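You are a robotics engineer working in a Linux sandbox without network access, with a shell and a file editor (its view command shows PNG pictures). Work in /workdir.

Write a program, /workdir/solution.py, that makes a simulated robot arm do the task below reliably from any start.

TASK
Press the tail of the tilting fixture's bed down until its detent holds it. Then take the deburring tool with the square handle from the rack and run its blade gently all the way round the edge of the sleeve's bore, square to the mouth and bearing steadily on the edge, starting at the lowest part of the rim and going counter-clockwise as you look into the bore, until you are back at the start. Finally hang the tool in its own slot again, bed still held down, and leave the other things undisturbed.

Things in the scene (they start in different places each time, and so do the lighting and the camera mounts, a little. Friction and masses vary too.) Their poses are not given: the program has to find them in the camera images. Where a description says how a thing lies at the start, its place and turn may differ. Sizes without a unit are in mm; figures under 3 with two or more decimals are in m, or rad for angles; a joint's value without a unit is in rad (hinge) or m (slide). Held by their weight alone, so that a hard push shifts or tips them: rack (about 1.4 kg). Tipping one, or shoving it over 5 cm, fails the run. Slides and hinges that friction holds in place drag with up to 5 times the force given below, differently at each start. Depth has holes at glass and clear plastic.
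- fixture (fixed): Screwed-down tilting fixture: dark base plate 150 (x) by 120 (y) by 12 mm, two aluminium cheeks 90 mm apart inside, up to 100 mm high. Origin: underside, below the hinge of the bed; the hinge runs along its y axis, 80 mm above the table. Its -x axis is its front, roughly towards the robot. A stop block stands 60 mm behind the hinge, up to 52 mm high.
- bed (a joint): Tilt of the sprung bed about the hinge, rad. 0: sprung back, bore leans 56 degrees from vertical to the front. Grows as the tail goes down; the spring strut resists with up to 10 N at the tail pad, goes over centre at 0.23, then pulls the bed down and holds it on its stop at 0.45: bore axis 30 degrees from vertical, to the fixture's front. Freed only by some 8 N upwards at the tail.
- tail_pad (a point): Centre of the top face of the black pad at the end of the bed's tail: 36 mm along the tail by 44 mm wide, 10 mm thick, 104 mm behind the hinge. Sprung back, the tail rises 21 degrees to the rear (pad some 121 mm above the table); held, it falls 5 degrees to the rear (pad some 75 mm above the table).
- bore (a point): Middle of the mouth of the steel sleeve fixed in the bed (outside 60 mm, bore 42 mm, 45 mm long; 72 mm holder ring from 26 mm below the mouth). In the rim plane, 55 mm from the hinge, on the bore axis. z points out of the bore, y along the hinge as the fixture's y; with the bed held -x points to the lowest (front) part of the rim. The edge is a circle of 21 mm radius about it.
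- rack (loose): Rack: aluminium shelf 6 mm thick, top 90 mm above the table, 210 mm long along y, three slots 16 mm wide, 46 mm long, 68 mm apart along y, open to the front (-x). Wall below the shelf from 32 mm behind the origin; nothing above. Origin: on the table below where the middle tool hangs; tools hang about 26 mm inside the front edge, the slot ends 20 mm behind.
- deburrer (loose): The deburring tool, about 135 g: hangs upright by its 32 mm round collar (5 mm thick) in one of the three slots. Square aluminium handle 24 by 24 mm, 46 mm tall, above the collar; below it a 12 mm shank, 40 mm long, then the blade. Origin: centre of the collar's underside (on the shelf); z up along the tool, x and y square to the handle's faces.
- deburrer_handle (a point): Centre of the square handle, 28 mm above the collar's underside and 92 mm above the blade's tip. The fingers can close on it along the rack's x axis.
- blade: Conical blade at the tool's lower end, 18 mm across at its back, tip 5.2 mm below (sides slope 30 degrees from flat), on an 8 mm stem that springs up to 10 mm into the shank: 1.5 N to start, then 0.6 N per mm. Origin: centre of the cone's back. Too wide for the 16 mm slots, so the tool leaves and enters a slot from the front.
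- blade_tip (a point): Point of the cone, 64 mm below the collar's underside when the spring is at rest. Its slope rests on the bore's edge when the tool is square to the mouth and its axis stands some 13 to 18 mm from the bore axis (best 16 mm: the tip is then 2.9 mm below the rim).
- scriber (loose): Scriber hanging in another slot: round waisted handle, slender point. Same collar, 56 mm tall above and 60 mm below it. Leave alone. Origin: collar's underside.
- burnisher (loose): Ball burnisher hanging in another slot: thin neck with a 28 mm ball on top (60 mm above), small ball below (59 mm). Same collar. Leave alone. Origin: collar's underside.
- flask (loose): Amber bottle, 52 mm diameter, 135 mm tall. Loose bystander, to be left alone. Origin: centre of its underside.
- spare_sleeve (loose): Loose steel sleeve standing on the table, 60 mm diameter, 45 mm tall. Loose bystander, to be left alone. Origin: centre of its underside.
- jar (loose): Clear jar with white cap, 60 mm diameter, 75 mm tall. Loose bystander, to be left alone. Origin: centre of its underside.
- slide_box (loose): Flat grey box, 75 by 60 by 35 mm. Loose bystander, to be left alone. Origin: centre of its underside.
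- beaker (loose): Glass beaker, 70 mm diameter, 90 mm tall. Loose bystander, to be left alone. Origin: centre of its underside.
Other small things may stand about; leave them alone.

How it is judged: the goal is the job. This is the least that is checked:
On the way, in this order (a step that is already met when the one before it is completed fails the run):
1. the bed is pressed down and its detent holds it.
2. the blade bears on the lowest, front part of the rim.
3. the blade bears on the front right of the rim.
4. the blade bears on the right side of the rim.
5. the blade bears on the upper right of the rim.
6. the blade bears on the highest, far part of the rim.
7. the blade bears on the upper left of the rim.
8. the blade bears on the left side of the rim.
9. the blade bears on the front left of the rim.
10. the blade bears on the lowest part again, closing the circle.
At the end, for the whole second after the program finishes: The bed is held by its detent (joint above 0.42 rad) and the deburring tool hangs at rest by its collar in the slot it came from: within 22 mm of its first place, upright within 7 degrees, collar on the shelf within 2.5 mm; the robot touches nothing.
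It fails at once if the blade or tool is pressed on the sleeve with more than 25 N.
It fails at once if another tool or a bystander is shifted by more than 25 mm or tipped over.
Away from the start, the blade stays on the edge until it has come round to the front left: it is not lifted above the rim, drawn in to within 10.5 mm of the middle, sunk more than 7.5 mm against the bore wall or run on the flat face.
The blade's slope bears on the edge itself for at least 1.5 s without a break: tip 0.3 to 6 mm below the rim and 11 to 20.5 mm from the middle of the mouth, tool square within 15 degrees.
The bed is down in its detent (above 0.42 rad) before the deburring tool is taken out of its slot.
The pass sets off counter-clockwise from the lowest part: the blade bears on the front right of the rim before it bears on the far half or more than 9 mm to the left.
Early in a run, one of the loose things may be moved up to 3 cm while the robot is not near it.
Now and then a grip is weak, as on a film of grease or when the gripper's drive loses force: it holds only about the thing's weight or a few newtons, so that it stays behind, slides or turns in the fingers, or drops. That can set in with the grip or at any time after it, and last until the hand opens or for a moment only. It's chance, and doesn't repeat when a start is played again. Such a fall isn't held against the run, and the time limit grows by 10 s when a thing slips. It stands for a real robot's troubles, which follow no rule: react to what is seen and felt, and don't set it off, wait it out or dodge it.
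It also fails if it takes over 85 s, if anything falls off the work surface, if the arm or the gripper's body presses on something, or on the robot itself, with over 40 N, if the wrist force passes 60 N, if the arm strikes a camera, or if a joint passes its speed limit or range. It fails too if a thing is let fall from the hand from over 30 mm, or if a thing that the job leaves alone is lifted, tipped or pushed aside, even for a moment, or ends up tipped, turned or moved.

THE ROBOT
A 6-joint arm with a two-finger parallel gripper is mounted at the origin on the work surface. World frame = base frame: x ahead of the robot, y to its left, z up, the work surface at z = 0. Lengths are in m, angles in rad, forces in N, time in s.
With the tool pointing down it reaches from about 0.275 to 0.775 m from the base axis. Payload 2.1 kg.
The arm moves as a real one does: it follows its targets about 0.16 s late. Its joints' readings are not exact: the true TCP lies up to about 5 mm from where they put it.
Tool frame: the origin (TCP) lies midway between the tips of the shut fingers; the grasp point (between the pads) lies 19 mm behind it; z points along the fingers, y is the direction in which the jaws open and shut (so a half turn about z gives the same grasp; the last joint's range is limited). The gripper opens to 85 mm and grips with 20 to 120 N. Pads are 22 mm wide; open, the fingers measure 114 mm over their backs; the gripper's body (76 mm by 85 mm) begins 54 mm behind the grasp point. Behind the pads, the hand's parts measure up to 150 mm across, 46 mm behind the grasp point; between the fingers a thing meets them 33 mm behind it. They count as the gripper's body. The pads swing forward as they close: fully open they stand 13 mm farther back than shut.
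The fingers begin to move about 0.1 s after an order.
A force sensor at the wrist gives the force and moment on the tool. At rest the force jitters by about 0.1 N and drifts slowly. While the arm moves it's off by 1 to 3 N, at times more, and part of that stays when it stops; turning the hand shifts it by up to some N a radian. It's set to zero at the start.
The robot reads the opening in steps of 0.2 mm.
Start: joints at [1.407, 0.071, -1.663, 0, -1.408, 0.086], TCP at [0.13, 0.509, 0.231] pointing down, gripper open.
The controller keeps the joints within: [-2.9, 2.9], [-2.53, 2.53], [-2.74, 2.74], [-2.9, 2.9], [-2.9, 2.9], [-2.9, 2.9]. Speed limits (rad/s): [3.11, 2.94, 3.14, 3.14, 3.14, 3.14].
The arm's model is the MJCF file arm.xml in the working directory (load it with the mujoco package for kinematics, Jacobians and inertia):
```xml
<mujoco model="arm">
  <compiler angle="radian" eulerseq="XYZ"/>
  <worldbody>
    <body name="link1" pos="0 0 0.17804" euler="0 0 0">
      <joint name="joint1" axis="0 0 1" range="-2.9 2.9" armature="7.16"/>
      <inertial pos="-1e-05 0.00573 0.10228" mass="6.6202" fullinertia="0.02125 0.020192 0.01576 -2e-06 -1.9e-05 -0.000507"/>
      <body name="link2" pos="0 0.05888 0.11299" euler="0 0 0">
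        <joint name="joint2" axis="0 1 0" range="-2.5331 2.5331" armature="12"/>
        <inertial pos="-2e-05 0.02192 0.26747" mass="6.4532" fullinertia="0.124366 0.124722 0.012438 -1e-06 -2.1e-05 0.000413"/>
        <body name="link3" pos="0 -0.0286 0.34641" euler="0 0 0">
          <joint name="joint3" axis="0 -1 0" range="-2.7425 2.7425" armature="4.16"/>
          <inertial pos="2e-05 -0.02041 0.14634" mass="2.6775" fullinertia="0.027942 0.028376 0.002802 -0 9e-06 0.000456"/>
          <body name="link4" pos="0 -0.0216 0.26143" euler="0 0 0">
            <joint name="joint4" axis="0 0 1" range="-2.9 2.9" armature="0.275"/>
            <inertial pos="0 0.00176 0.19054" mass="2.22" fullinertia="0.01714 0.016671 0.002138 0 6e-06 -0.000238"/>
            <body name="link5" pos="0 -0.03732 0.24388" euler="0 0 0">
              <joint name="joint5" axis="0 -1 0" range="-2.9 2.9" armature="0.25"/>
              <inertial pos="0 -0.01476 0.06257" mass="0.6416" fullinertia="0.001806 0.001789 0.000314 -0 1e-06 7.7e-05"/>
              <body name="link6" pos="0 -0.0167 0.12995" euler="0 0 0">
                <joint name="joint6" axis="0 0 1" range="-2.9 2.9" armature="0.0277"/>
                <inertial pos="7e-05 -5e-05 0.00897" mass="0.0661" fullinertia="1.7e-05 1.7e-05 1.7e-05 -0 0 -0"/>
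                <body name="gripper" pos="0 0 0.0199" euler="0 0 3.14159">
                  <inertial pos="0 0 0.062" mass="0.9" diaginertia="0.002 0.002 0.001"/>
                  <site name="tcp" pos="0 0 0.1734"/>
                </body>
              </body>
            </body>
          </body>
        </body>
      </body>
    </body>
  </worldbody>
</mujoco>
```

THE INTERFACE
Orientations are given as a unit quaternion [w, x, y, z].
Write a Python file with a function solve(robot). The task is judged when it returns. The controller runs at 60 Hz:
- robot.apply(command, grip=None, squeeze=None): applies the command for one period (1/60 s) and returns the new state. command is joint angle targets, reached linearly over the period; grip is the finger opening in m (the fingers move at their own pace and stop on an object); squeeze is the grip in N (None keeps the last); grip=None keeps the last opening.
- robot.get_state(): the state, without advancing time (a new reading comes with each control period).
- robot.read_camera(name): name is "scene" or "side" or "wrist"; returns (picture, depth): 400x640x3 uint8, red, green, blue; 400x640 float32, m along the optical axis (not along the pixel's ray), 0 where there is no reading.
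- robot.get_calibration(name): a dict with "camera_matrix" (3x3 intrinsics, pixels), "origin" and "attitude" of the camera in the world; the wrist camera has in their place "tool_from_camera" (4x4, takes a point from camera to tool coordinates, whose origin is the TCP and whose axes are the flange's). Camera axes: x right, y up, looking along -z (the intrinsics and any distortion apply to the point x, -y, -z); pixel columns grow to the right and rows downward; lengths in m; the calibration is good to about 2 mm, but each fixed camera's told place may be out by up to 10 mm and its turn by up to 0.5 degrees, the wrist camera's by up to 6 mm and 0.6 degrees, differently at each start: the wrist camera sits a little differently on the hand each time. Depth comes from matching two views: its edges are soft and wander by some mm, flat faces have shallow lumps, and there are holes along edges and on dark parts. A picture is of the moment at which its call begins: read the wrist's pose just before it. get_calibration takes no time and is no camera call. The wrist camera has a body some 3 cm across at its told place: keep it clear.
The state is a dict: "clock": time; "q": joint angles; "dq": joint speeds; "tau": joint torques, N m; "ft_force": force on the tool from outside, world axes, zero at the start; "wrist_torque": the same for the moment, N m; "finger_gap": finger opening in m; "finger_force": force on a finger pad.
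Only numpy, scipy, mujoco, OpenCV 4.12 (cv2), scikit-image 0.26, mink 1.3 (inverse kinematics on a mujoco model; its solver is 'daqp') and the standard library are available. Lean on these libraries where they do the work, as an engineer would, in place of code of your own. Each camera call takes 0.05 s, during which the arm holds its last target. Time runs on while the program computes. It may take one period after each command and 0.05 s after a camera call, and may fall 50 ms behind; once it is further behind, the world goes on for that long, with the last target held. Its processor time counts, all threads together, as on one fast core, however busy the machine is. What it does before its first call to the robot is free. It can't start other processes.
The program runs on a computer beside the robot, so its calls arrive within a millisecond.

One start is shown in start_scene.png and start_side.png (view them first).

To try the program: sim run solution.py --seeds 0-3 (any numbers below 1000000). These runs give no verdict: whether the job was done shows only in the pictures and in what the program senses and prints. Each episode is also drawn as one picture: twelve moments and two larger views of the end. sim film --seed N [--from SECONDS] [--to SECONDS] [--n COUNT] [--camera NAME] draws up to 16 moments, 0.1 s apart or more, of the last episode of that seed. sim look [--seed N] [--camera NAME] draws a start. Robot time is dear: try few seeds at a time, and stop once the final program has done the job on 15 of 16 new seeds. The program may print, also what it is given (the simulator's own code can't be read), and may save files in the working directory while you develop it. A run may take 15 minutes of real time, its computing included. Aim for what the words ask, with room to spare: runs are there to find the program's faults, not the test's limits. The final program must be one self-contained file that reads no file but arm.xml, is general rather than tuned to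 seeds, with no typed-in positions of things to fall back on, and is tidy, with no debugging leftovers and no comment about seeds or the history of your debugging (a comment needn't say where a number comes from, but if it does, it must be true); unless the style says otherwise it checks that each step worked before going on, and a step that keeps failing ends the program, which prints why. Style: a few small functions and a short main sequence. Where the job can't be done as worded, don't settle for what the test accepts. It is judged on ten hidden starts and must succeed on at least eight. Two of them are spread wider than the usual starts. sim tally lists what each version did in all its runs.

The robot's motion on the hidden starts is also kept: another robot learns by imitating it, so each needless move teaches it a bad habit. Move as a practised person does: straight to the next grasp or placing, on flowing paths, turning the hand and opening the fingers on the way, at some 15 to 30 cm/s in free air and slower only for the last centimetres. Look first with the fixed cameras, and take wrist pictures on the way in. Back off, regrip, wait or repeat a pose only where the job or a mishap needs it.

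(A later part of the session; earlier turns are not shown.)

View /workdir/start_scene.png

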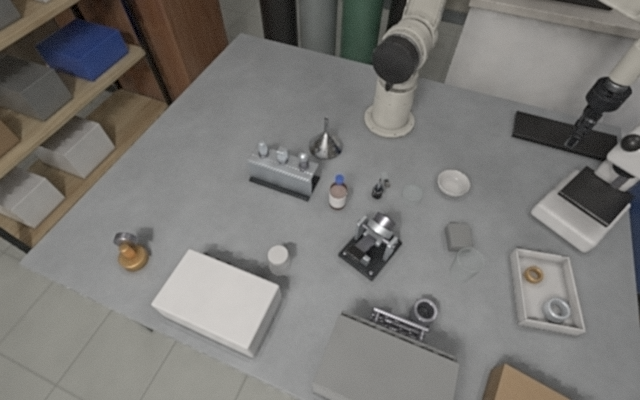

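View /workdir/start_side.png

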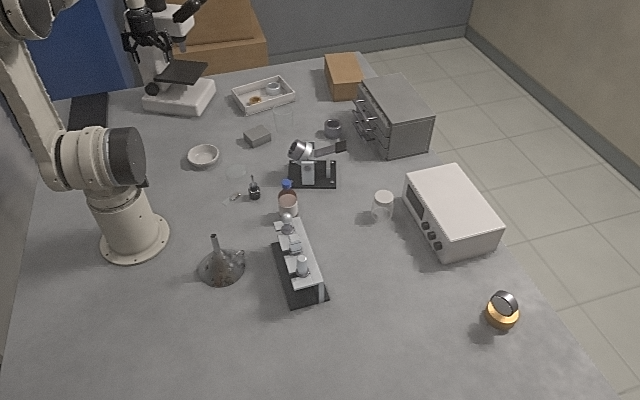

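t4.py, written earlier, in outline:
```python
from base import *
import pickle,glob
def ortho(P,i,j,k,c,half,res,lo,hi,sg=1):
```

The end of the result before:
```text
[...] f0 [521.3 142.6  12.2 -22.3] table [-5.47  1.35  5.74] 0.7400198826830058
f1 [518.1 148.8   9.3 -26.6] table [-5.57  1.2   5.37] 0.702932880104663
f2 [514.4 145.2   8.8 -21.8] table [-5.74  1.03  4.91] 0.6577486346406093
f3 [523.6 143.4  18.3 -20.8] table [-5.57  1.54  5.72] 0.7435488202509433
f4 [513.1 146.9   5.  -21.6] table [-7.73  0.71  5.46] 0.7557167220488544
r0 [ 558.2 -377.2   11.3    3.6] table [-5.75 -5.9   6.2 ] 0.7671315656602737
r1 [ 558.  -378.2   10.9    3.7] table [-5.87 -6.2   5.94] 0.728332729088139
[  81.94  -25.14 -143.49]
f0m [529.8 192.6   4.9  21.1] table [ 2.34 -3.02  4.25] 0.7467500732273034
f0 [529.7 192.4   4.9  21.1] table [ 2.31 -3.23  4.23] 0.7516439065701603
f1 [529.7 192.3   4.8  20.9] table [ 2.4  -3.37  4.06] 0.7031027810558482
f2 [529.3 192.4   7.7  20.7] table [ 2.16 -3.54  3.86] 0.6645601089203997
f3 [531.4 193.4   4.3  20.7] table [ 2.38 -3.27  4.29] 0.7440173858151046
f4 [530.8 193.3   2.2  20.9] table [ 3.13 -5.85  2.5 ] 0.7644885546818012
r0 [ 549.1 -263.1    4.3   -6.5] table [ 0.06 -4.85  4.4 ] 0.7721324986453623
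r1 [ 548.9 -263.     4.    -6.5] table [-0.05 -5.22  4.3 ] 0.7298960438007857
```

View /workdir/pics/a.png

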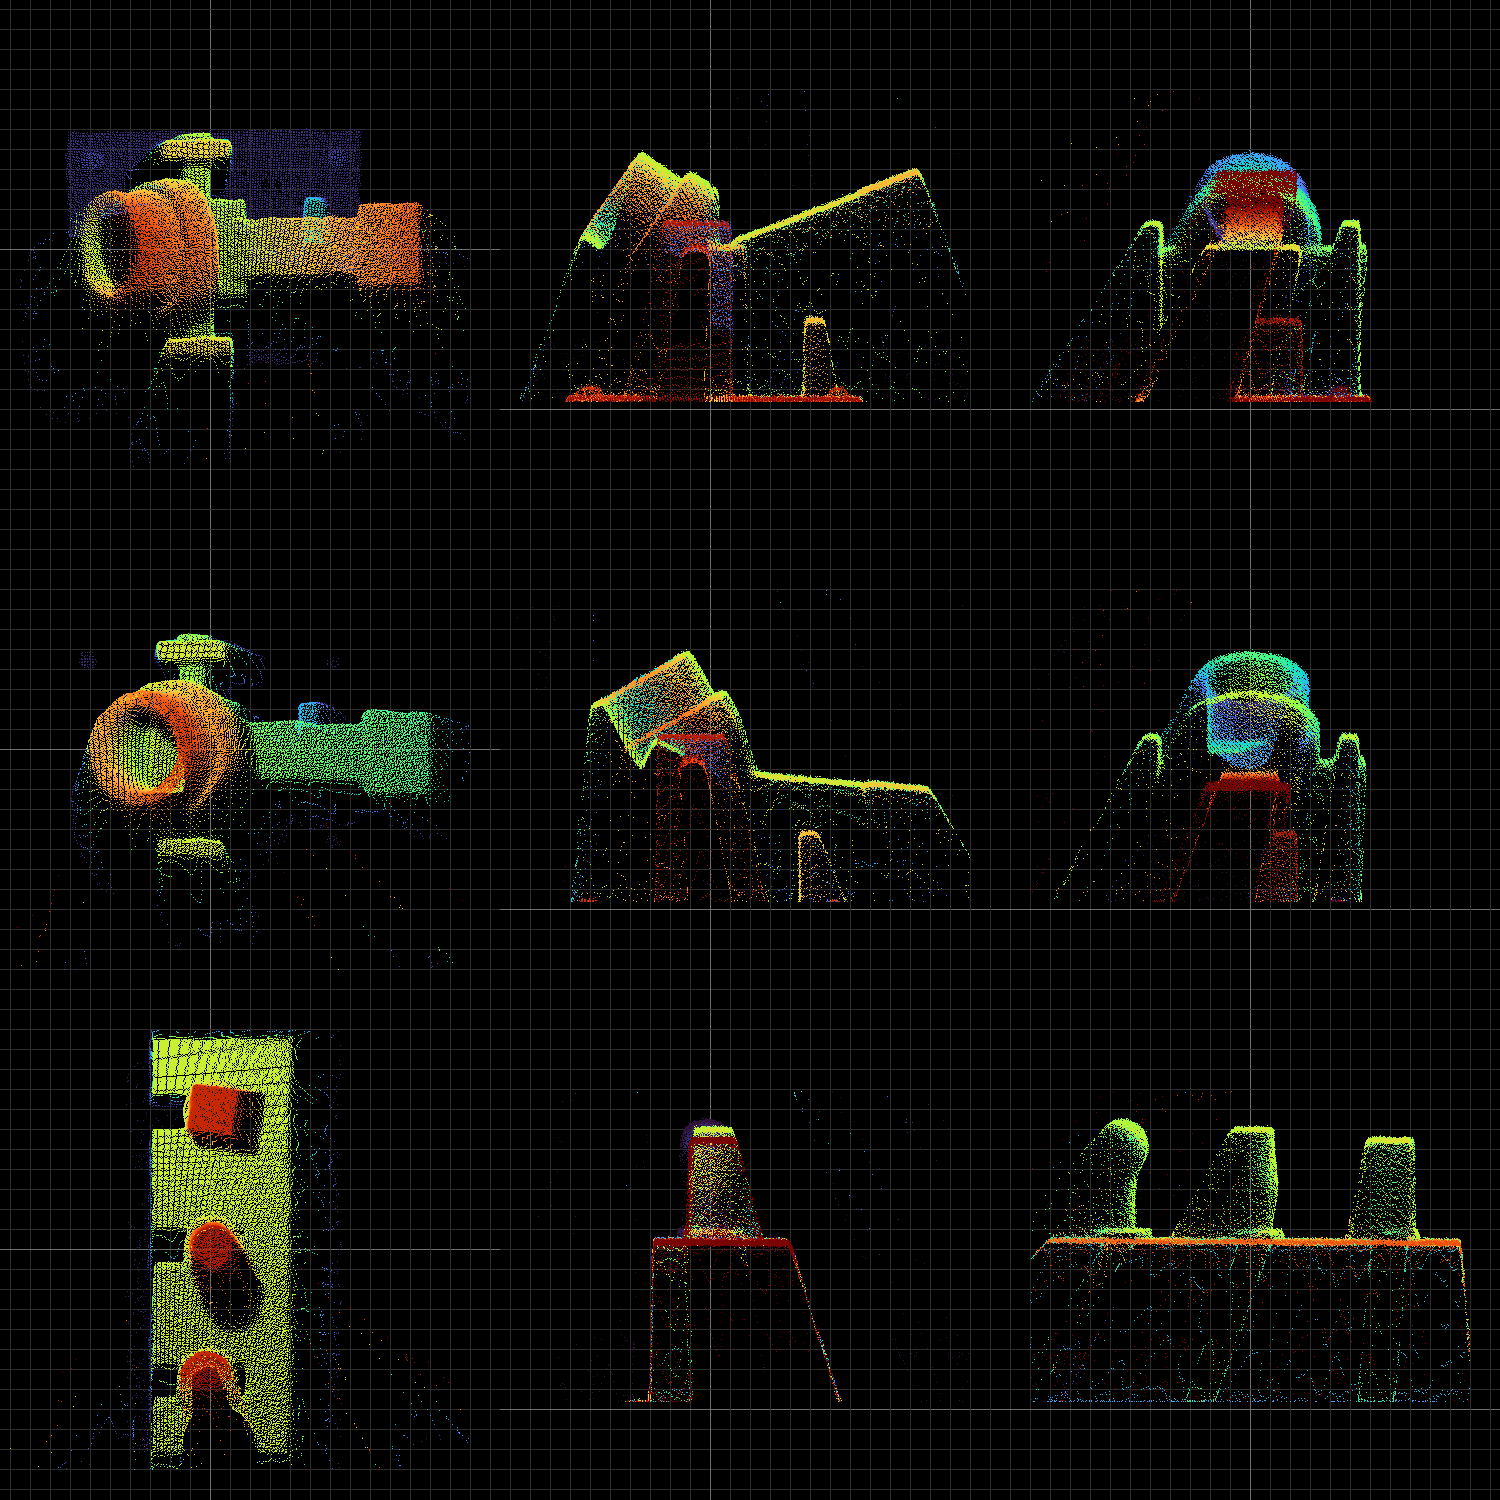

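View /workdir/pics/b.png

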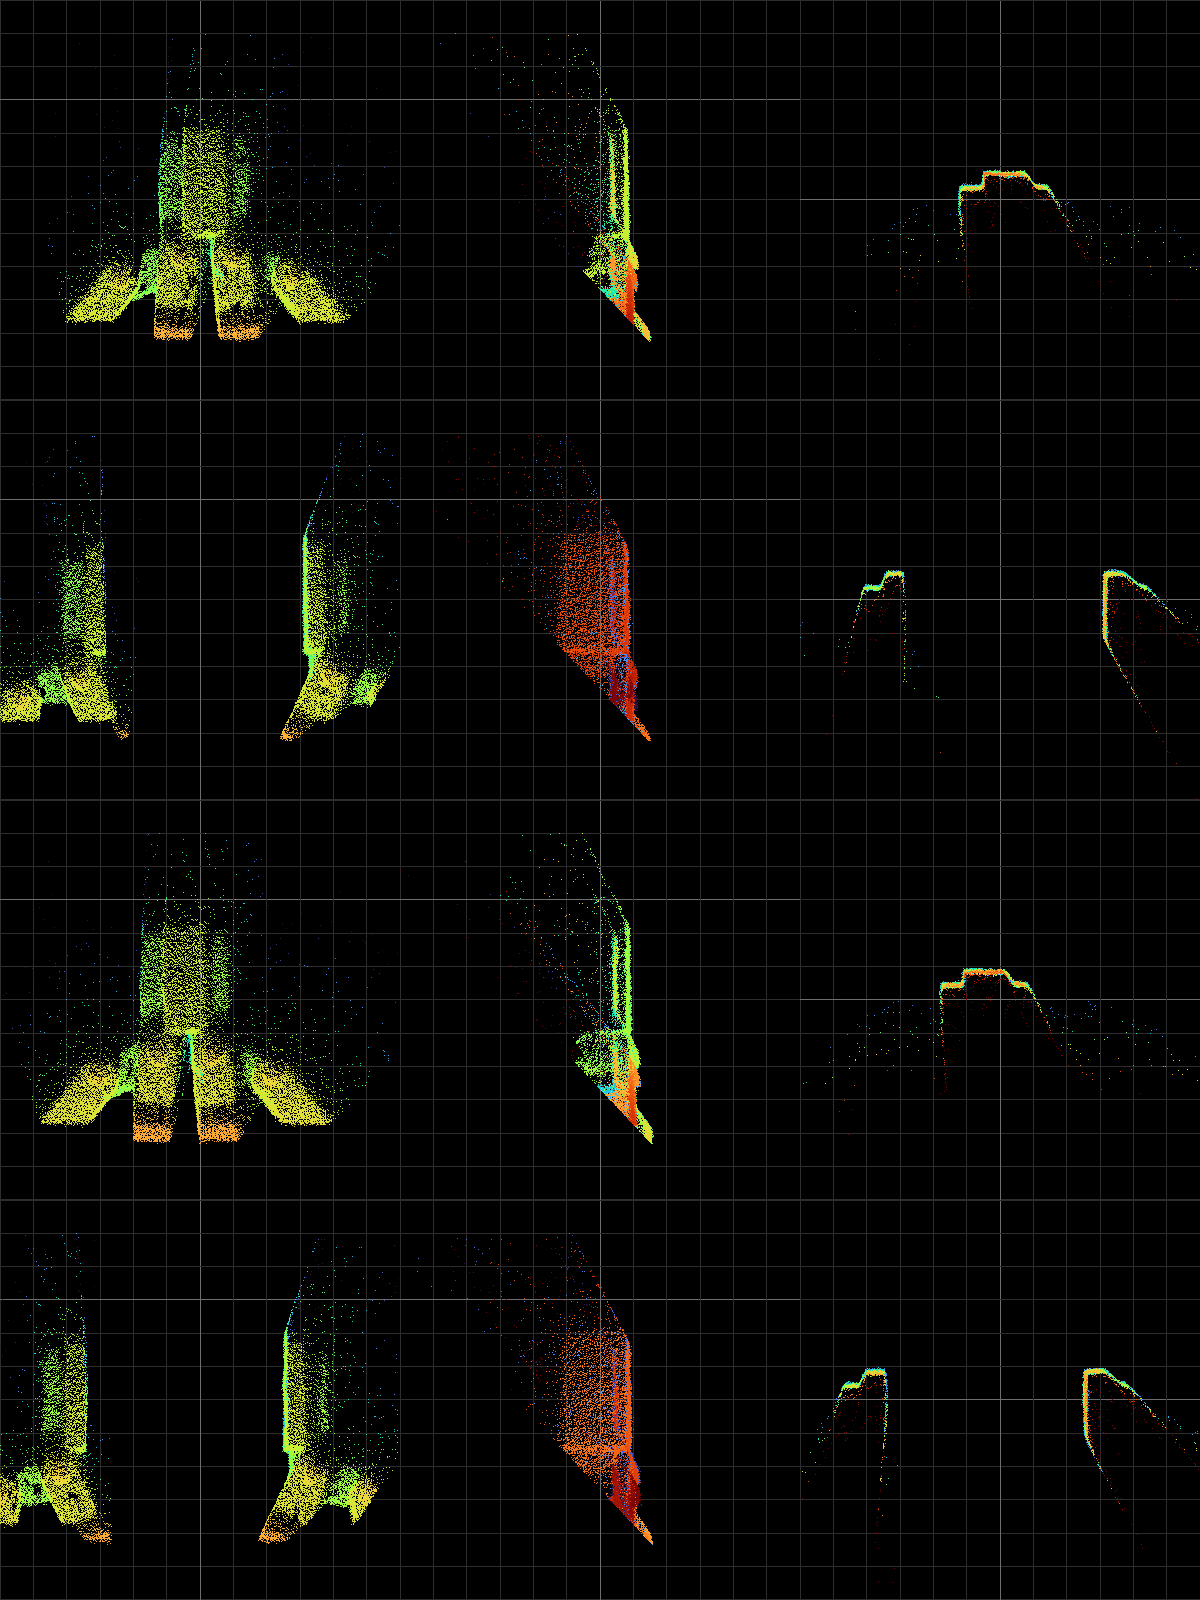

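```bash
cd /workdir; cat > p1.py <<'E'
"""Latch the tilting fixture, deburr the sleeve's bore and hang the tool up again."""
import cv2
import mink
import mujoco
import numpy as np
from numpy.linalg import inv, norm
from scipy import fft
from scipy.interpolate import BSpline
from scipy.optimize import least_squares
from scipy.spatial.transform import Rotation

cv2.setNumThreads(1)

DT = 1 / 60
HELD = 0.45             # tilt of the bed on its stop
SHELF = 0.090           # height of the rack's shelf
SLOTS = (-0.068, 0.0, 0.068)
HANDLE_TOP = 0.051      # above the collar's underside
TIP = 0.064             # blade's tip below the collar's underside


class Failure(Exception):
    """A step that did not work."""


# ---------------------------------------------------------------- geometry

def pose(x=0.0, y=0.0, z=0.0, yaw=0.0, pitch=0.0, roll=0.0):
    T = np.eye(4)
    T[:3, :3] = Rotation.from_euler("ZYX", [yaw, pitch, roll]).as_matrix()
    T[:3, 3] = x, y, z
    return T


def transform(T, points):
    return points @ T[:3, :3].T + T[:3, 3]


def bore_pose(tilt):
    return pose(z=0.08, pitch=tilt - HELD - np.radians(30)) @ pose(z=0.055)


def pad_pose(tilt):
    return pose(z=0.08, pitch=tilt - np.radians(21)) @ pose(0.104, 0, 0.004)


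def box(xs, ys, zs, frame=np.eye(4)):
    """Signed distance function of a box with the given extents."""
    low, high = np.transpose([xs, ys, zs])
    local, half = inv(frame @ pose(*(low + high) / 2)), (high - low) / 2

    def distance(points):
        d = abs(transform(local, points)) - half
        return norm(np.maximum(d, 0), axis=-1) + np.minimum(d.max(-1), 0)
    return distance


def cylinder(radius, zs, frame=np.eye(4), hole=-np.inf):
    """Signed distance function of a cylinder or tube along z."""
    local = inv(frame)

    def distance(points):
        x, y, z = transform(local, points).T
        r = np.hypot(x, y)
        a, b = np.maximum(r - radius, hole - r), np.maximum(zs[0] - z, z - zs[1])
        return np.hypot(np.maximum(a, 0), np.maximum(b, 0)) + np.minimum(np.maximum(a, b), 0)
    return distance


def union(*parts):
    return lambda points: np.min([part(points) for part in parts], axis=0)


def fixture_shape(tilt):
    bore, pad = bore_pose(tilt), pad_pose(tilt)
    return union(box((-0.065, 0.085), (-0.06, 0.06), (-0.02, 0.012)),
                 box((-0.018, 0.018), (0.045, 0.057), (0, 0.1)),
                 box((-0.018, 0.018), (-0.057, -0.045), (0, 0.1)),
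                 cylinder(0.030, (-0.045, 0), bore, hole=0.021),
                 cylinder(0.036, (-0.048, -0.026), bore, hole=0.021),
                 box((-0.018, 0.018), (-0.022, 0.022), (-0.02, 0), pad),
                 box((-0.085, 0), (-0.014, 0.014), (-0.02, 0), pad))


def shelf_shape():
    """The slotted shelf, less the fringe that soft depth edges take off it."""
    edges = np.r_[-0.105, np.add.outer(SLOTS, (-0.008, 0.008)).ravel(), 0.105].reshape(-1, 2)
    zs, fringe = (0.06, SHELF), np.array([0.001, -0.001])
    return union(box(fringe + (0.02, 0.044), fringe + (-0.105, 0.105), zs),
                 *[box(fringe + (-0.026, 0.044), fringe + ys, zs) for ys in edges])


def rack_shape():
    return union(shelf_shape(), *[cylinder(0.013, (SHELF, 0.145), pose(y=y)) for y in SLOTS])


def deburrer_shape():
    return union(box((-0.012, 0.012), (-0.012, 0.012), (0.005, HANDLE_TOP)),
                 cylinder(0.016, (0, 0.005)),
                 cylinder(0.006, (-0.04, 0)),
                 cylinder(0.004, (-0.059, -0.04)),
                 cylinder(0.009, (-0.062, -0.0588)))


def open_pads_shape(gap):
    zs = (-0.0505, -0.013)
    return union(box((-0.011, 0.011), (gap / 2, gap / 2 + 0.0065), zs),
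                 box((-0.011, 0.011), (-gap / 2 - 0.0065, -gap / 2), zs))


# -------------------------------------------------------------- perception

def camera_points(depth, calibration, step=1):
    """Points in camera axes, without the smear along depth edges."""
    (fx, _, cx), (_, fy, cy), _ = calibration["camera_matrix"]
    slope = cv2.magnitude(*[cv2.Sobel(depth, cv2.CV_32F, i, 1 - i, scale=fx / 8) for i in (0, 1)])
    v, u = step * np.array(np.nonzero((slope < 3.5 * depth)[::step, ::step]))
    return np.c_[(u - cx) / fx, (cy - v) / fy, -np.ones(len(u))] * depth[v, u, None]


def fixed_points(robot, name):
    """World points from a fixed camera, levelled on the table."""
    calibration = robot.get_calibration(name)
    points = camera_points(robot.read_camera(name)[1], calibration)
    turn = Rotation.from_quat(calibration["attitude"], scalar_first=True).as_matrix()
    points = points @ turn.T + calibration["origin"]
    points = points[np.hypot(points[:, 0], points[:, 1]) < 0.85]
    table = points[abs(points[:, 2]) < 0.03][::20]
    rows = np.c_[table[:, :2], np.ones(len(table))]
    plane = np.array([0, 0, np.median(table[:, 2])])
    for tolerance in (0.012, 0.006, 0.004):
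        flat = abs(rows @ plane - table[:, 2]) < tolerance
        plane = np.linalg.lstsq(rows[flat], table[flat, 2], rcond=None)[0]
    points[:, 2] -= points[:, :2] @ plane[:2] + plane[2]
    return points


def fit(shape, guess, points, gates, free=(0, 1, 2, 3), reach=0.14):
    """Refine a pose on the points near the shape; also count the points that lie on it.

    free picks from x, y, z, yaw, pitch; each gate is one round's widest distance.
    """
    def moved(values):
        delta = np.zeros(5)
        delta[list(free)] = values
        return pose(*delta[:3], *10 * delta[3:])

    points = points[norm(points - guess[:3, 3], axis=1) < reach]
    stride = len(points) // 4000 + 1
    for gate in gates:
        local = transform(inv(guess), points[::stride])
        local = local[abs(shape(local)) < gate]
        if len(local) < 30:
            return guess, 0
        local = local[::len(local) // 1200 + 1]
        best = least_squares(lambda v: shape(transform(inv(moved(v)), local)), np.zeros(len(free)),
                             loss="soft_l1", f_scale=gate / 5, x_scale=gate, gtol=None, ftol=1e-3, max_nfev=8)
        guess = guess @ moved(best.x)
    return guess, stride * np.sum(abs(shape(transform(inv(guess), points[::stride]))) < 0.0015)


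class Finder:
    """Finds a shape that faces the robot by matching its height map over the work area."""
    CELL, CORNER, GRID = 0.005, np.array([0.1, -0.72]), (144, 288)
    YAWS = np.arange(-75, 76, 5)

    def __init__(self, shape, half=28):
        axis, levels = np.arange(-half, half + 1) * self.CELL, np.arange(0, 0.16, 0.003)
        grid = np.stack(np.meshgrid(axis, axis, levels, indexing="ij"), -1)
        solid = shape(grid.reshape(-1, 3)).reshape(grid.shape[:3]) < 0.002
        top = (solid * levels).max(-1).astype(np.float32)
        mask = cv2.dilate(np.float32(top > 0.03), np.ones((7, 7)))
        turns = [cv2.getRotationMatrix2D((half, half), float(yaw), 1) for yaw in self.YAWS]
        tops, masks = [np.array([cv2.warpAffine(image, turn, image.shape) for turn in turns])
                       for image in (top, mask / mask.sum())]
        self.half, self.energy = half, (masks * tops ** 2).sum((1, 2), keepdims=True)
        self.masks, self.tops = [fft.rfft2(a, self.GRID).conj() for a in (masks, masks * tops)]

    def __call__(self, points):
        points = points[(points[:, 2] > 0.005) & (points[:, 2] < 0.2)]
        cells = np.rint((points[:, :2] - self.CORNER) / self.CELL).astype(int)
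        inside = ((cells >= 0) & (cells < self.GRID)).all(1)
        height = np.zeros(self.GRID, np.float32)
        np.maximum.at(height, tuple(cells[inside].T), np.float32(points[inside, 2]))
        height = cv2.morphologyEx(height, cv2.MORPH_CLOSE, np.ones((3, 3)))
        spectrum = fft.rfft2(height ** 2) * self.masks - 2 * fft.rfft2(height) * self.tops
        cost = fft.irfft2(spectrum, self.GRID) + self.energy
        self.cost = cost
        k, *cell = np.unravel_index(cost.argmin(), cost.shape)
        x, y = self.CORNER + (np.array(cell) + self.half) % self.GRID * self.CELL
        return pose(x, y, yaw=np.radians(self.YAWS[k]))


def find_handle(rack, points):
    """Pose of the hanging deburrer: the only tool with a flat square top at this height."""
    local = transform(inv(rack), points)
    top = local[abs(local[:, 2] - SHELF - HANDLE_TOP) < 0.0015, :2]
    y = max(SLOTS, key=lambda y: np.sum(norm(top - (0, y), axis=1) < 0.008))
    top = top[norm(top - (0, y), axis=1) < 0.03]
    if len(top) > 50:
        centre, sides, angle = cv2.minAreaRect(np.float32(top * 1000))
        print(centre,sides,angle,len(top))
        if 19 < min(sides) and max(sides) < 29:
            return y, rack @ pose(*np.divide(centre, 1000), SHELF, np.radians((angle + 45) % 90 - 45))
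    raise Failure("no square handle seen in the rack")
E
cat > t5.py <<'E'
from p1 import *
import pickle,glob,time
from t4 import ortho
np.set_printoptions(precision=2,suppress=True,linewidth=200)
def xyz(T): return np.round([*T[:3,3]*1000,np.degrees(np.arctan2(T[1,0],T[0,0]))],1)
class Rb:
    def __init__(s,o): s.o=o
    def get_calibration(s,n): return s.o[n+'_cal']
    def read_camera(s,n): return s.o[n]
ff,fr=Finder(fixture_shape(0)),Finder(rack_shape())
def margin(f):
    c=f.cost.min(0);i=np.unravel_index(c.argmin(),c.shape);a=c[i];c[max(i[0]-16,0):i[0]+16,max(i[1]-25,0):i[1]+25]=9;return np.sqrt([a,c.min()])*1e3
def he(d,c,gap):
    Q=transform(c['tool_from_camera'],camera_points(d,c))
    T,n=fit(open_pads_shape(gap),np.eye(4),Q[Q[:,2]>-.06],(.008,.004,.002),(0,1,2),.08);return T,n,Q
ims=[]
for f in sorted(glob.glob('d/cap*')):
    o=pickle.load(open(f,'rb'));t=time.process_time()
    P=np.vstack([fixed_points(Rb(o),n) for n in ('scene','side')]);t1=time.process_time()
    F=ff(P);R=fr(P);t2=time.process_time()
    T,n,Q=he(o['wrist'][1],o['wrist_cal'],o['state']['finger_gap'])
    print(xyz(F),margin(ff),xyz(R),margin(fr),xyz(T),n,np.array([t1-t,t2-t1,time.process_time()-t2]))
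    Q=transform(inv(T),Q);ims.append(np.hstack([ortho(Q,1,2,0,(0,-.03),.06,.0003,-.02,.03),ortho(Q,0,2,1,(0,-.03),.06,.0003,-.05,.05)]))
cv2.imwrite('pics/b.png',np.vstack([np.hstack(ims[i:i+2]) for i in range(0,8,2)]))
rows=[]
for k,f in enumerate(sorted(glob.glob('d/ex1*'))):
    o=pickle.load(open(f,'rb'));V=o['v'];v=V['start'];T,n,Q=he(v['d'],v['cal'],.0854);print(xyz(T));C=inv(T)@v['cal']['tool_from_camera']
    for n,v in V.items():
        if n=='start':continue
        t=time.process_time()
        P=transform(v['T']@C,camera_points(v['d'],v['cal'],2))
        if n[0]=='r':
            sh=shelf_shape();G=fr(P);T,c=fit(sh,G,P[abs(P[:,2]-.09)<.012],(.01,.004,.002),reach=.17);print(xyz(find_handle(T,P)[1]))
        else:
            sh=fixture_shape(0 if n in('f0m','f0','f1') else .45);T,c=fit(sh,o['F'],P[P[:,2]>.008],(.015,.006,.002),reach=.19)
        print(n,xyz(T),c,time.process_time()-t)
        L=transform(inv(T)@v['T']@C,camera_points(v['d'],v['cal']));L=L[(abs(L[:,1])<.11)&(abs(L[:,0])<.13)&(L[:,2]>.004)&(L[:,2]<.16)]
        if k==0 and n in('f1','f4','r1'):
            L=np.c_[L,sh(L)];rows.append(np.hstack([ortho(L,0,1,3,(.02,0),.125,.0005,-.003,.003),ortho(L,0,2,3,(.02,.08),.125,.0005,-.003,.003),ortho(L,1,2,3,(0,.08),.125,.0005,-.003,.003)]))
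cv2.imwrite('pics/a.png',np.vstack(rows))
E
export OMP_NUM_THREADS=1 OPENBLAS_NUM_THREADS=1; python t5.py
```

View /workdir/pics/a.png

View /workdir/pics/b.png

```text
[515. 140.   0. -20.] [37.06 49.4 ] [ 550. -375.    0.    5.] [23.41 32.29] [-3.1  1.5 -6.5  0. ] 5864 [0.15 0.07 0.18]
[560.  20.   0. -15.] [33.34 45.44] [ 440. -375.    0.  -20.] [25.34 34.99] [-4.7  0.4 -7.5  0. ] 5158 [0.11 0.07 0.11]
[485. 110.   0.   5.] [32.47 44.99] [ 450. -390.    0.  -15.] [19.82 34.62] [ 0.2  0.1 -6.6  0. ] 5484 [0.12 0.07 0.15]
[540. 190.   0.  20.] [30.55 47.69] [ 555. -265.    0.  -10.] [25.78 33.81] [-2.3 -4.3 -7.8  0. ] 5688 [0.09 0.08 0.11]
[500. 190.   0. -20.] [36.23 45.98] [ 475. -250.    0.  -15.] [22.72 31.85] [ 1.1 -0.3 -5.9  0. ] 5698 [0.12 0.07 0.14]
[475. 130.   0.  -5.] [36.64 46.83] [ 430. -245.    0.  -10.] [28.45 35.52] [-0.1  1.6 -7.3  0. ] 6092 [0.09 0.07 0.17]
[495.  -5.   0. -10.] [29.14 48.13] [ 775. -180.    0.    0.] [32.52 36.41] [ 3.9  0.9 -5.4  0. ] 5710 [0.08 0.07 0.13]
[535. 215.   0. -10.] [31.47 47.86] [ 525. -370.    0.    5.] [21.82 33.54] [ 0.  -2.  -8.5  0. ] 5404 [0.09 0.07 0.11]
[-3.   1.5 -6.9  0. ]
f0m [515.  148.6  -1.6 -21.6] 5814 0.1423825989999994
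f0 [515.3 148.5  -1.5 -21.1] 5752 0.1518302080000007
f1 [515.6 148.2  -1.7 -21.3] 10012 0.1386484189999999
f2 [516.  148.1  -2.  -21.1] 18060 0.13915952800000042
f3 [515.  149.3  -1.9 -21.6] 5376 0.14032123000000052
f4 [515.9 149.5  -1.5 -21.4] 4188 0.1482802690000007
(5.535486221313477, 69.10863494873047) (20.997827529907227, 21.943143844604492) 82.53177642822266 273
[ 552.5 -304.7   88.5   -3.9]
r0 [ 551.3 -374.    -1.5    3.5] 2873 0.10965277900000014
(6.233463287353516, 67.65946960449219) (21.832618713378906, 21.679994583129883) 81.60382843017578 508
[ 553.5 -305.1   88.1   -4.5]
r1 [ 551.9 -373.    -1.9    3.9] 4898 0.18614677600000018
[-2.3 -4.4 -8.   0. ]
f0m [534.4 196.9  -3.7  21.5] 5094 0.13666323300000105
f0 [534.3 196.8  -3.7  21.4] 5008 0.13545582099999898
f1 [534.3 196.6  -4.   21.2] 8607 0.14768370600000047
f2 [534.4 197.   -4.2  21.3] 13734 0.13134134199999892
f3 [534.1 197.4  -3.8  21.1] 4852 0.12696054200000084
f4 [536.8 198.5  -2.6  20.9] 4218 0.17289865999999954
(2.851583480834961, -66.9155044555664) (19.631471633911133, 21.968191146850586) 2.625731945037842 174
[ 544.3 -326.6   86.2   -3.9]
r0 [ 549.1 -259.8   -3.8   -6.5] 3101 0.1549912829999993
(2.5434184074401855, -66.54142761230469) (20.896629333496094, 20.6199893951416) 0.34787556529045105 279
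[ 544.  -326.1   86.    -6.1]
r1 [ 549.  -259.7   -4.    -6.5] 5382 0.10221300699999958
```

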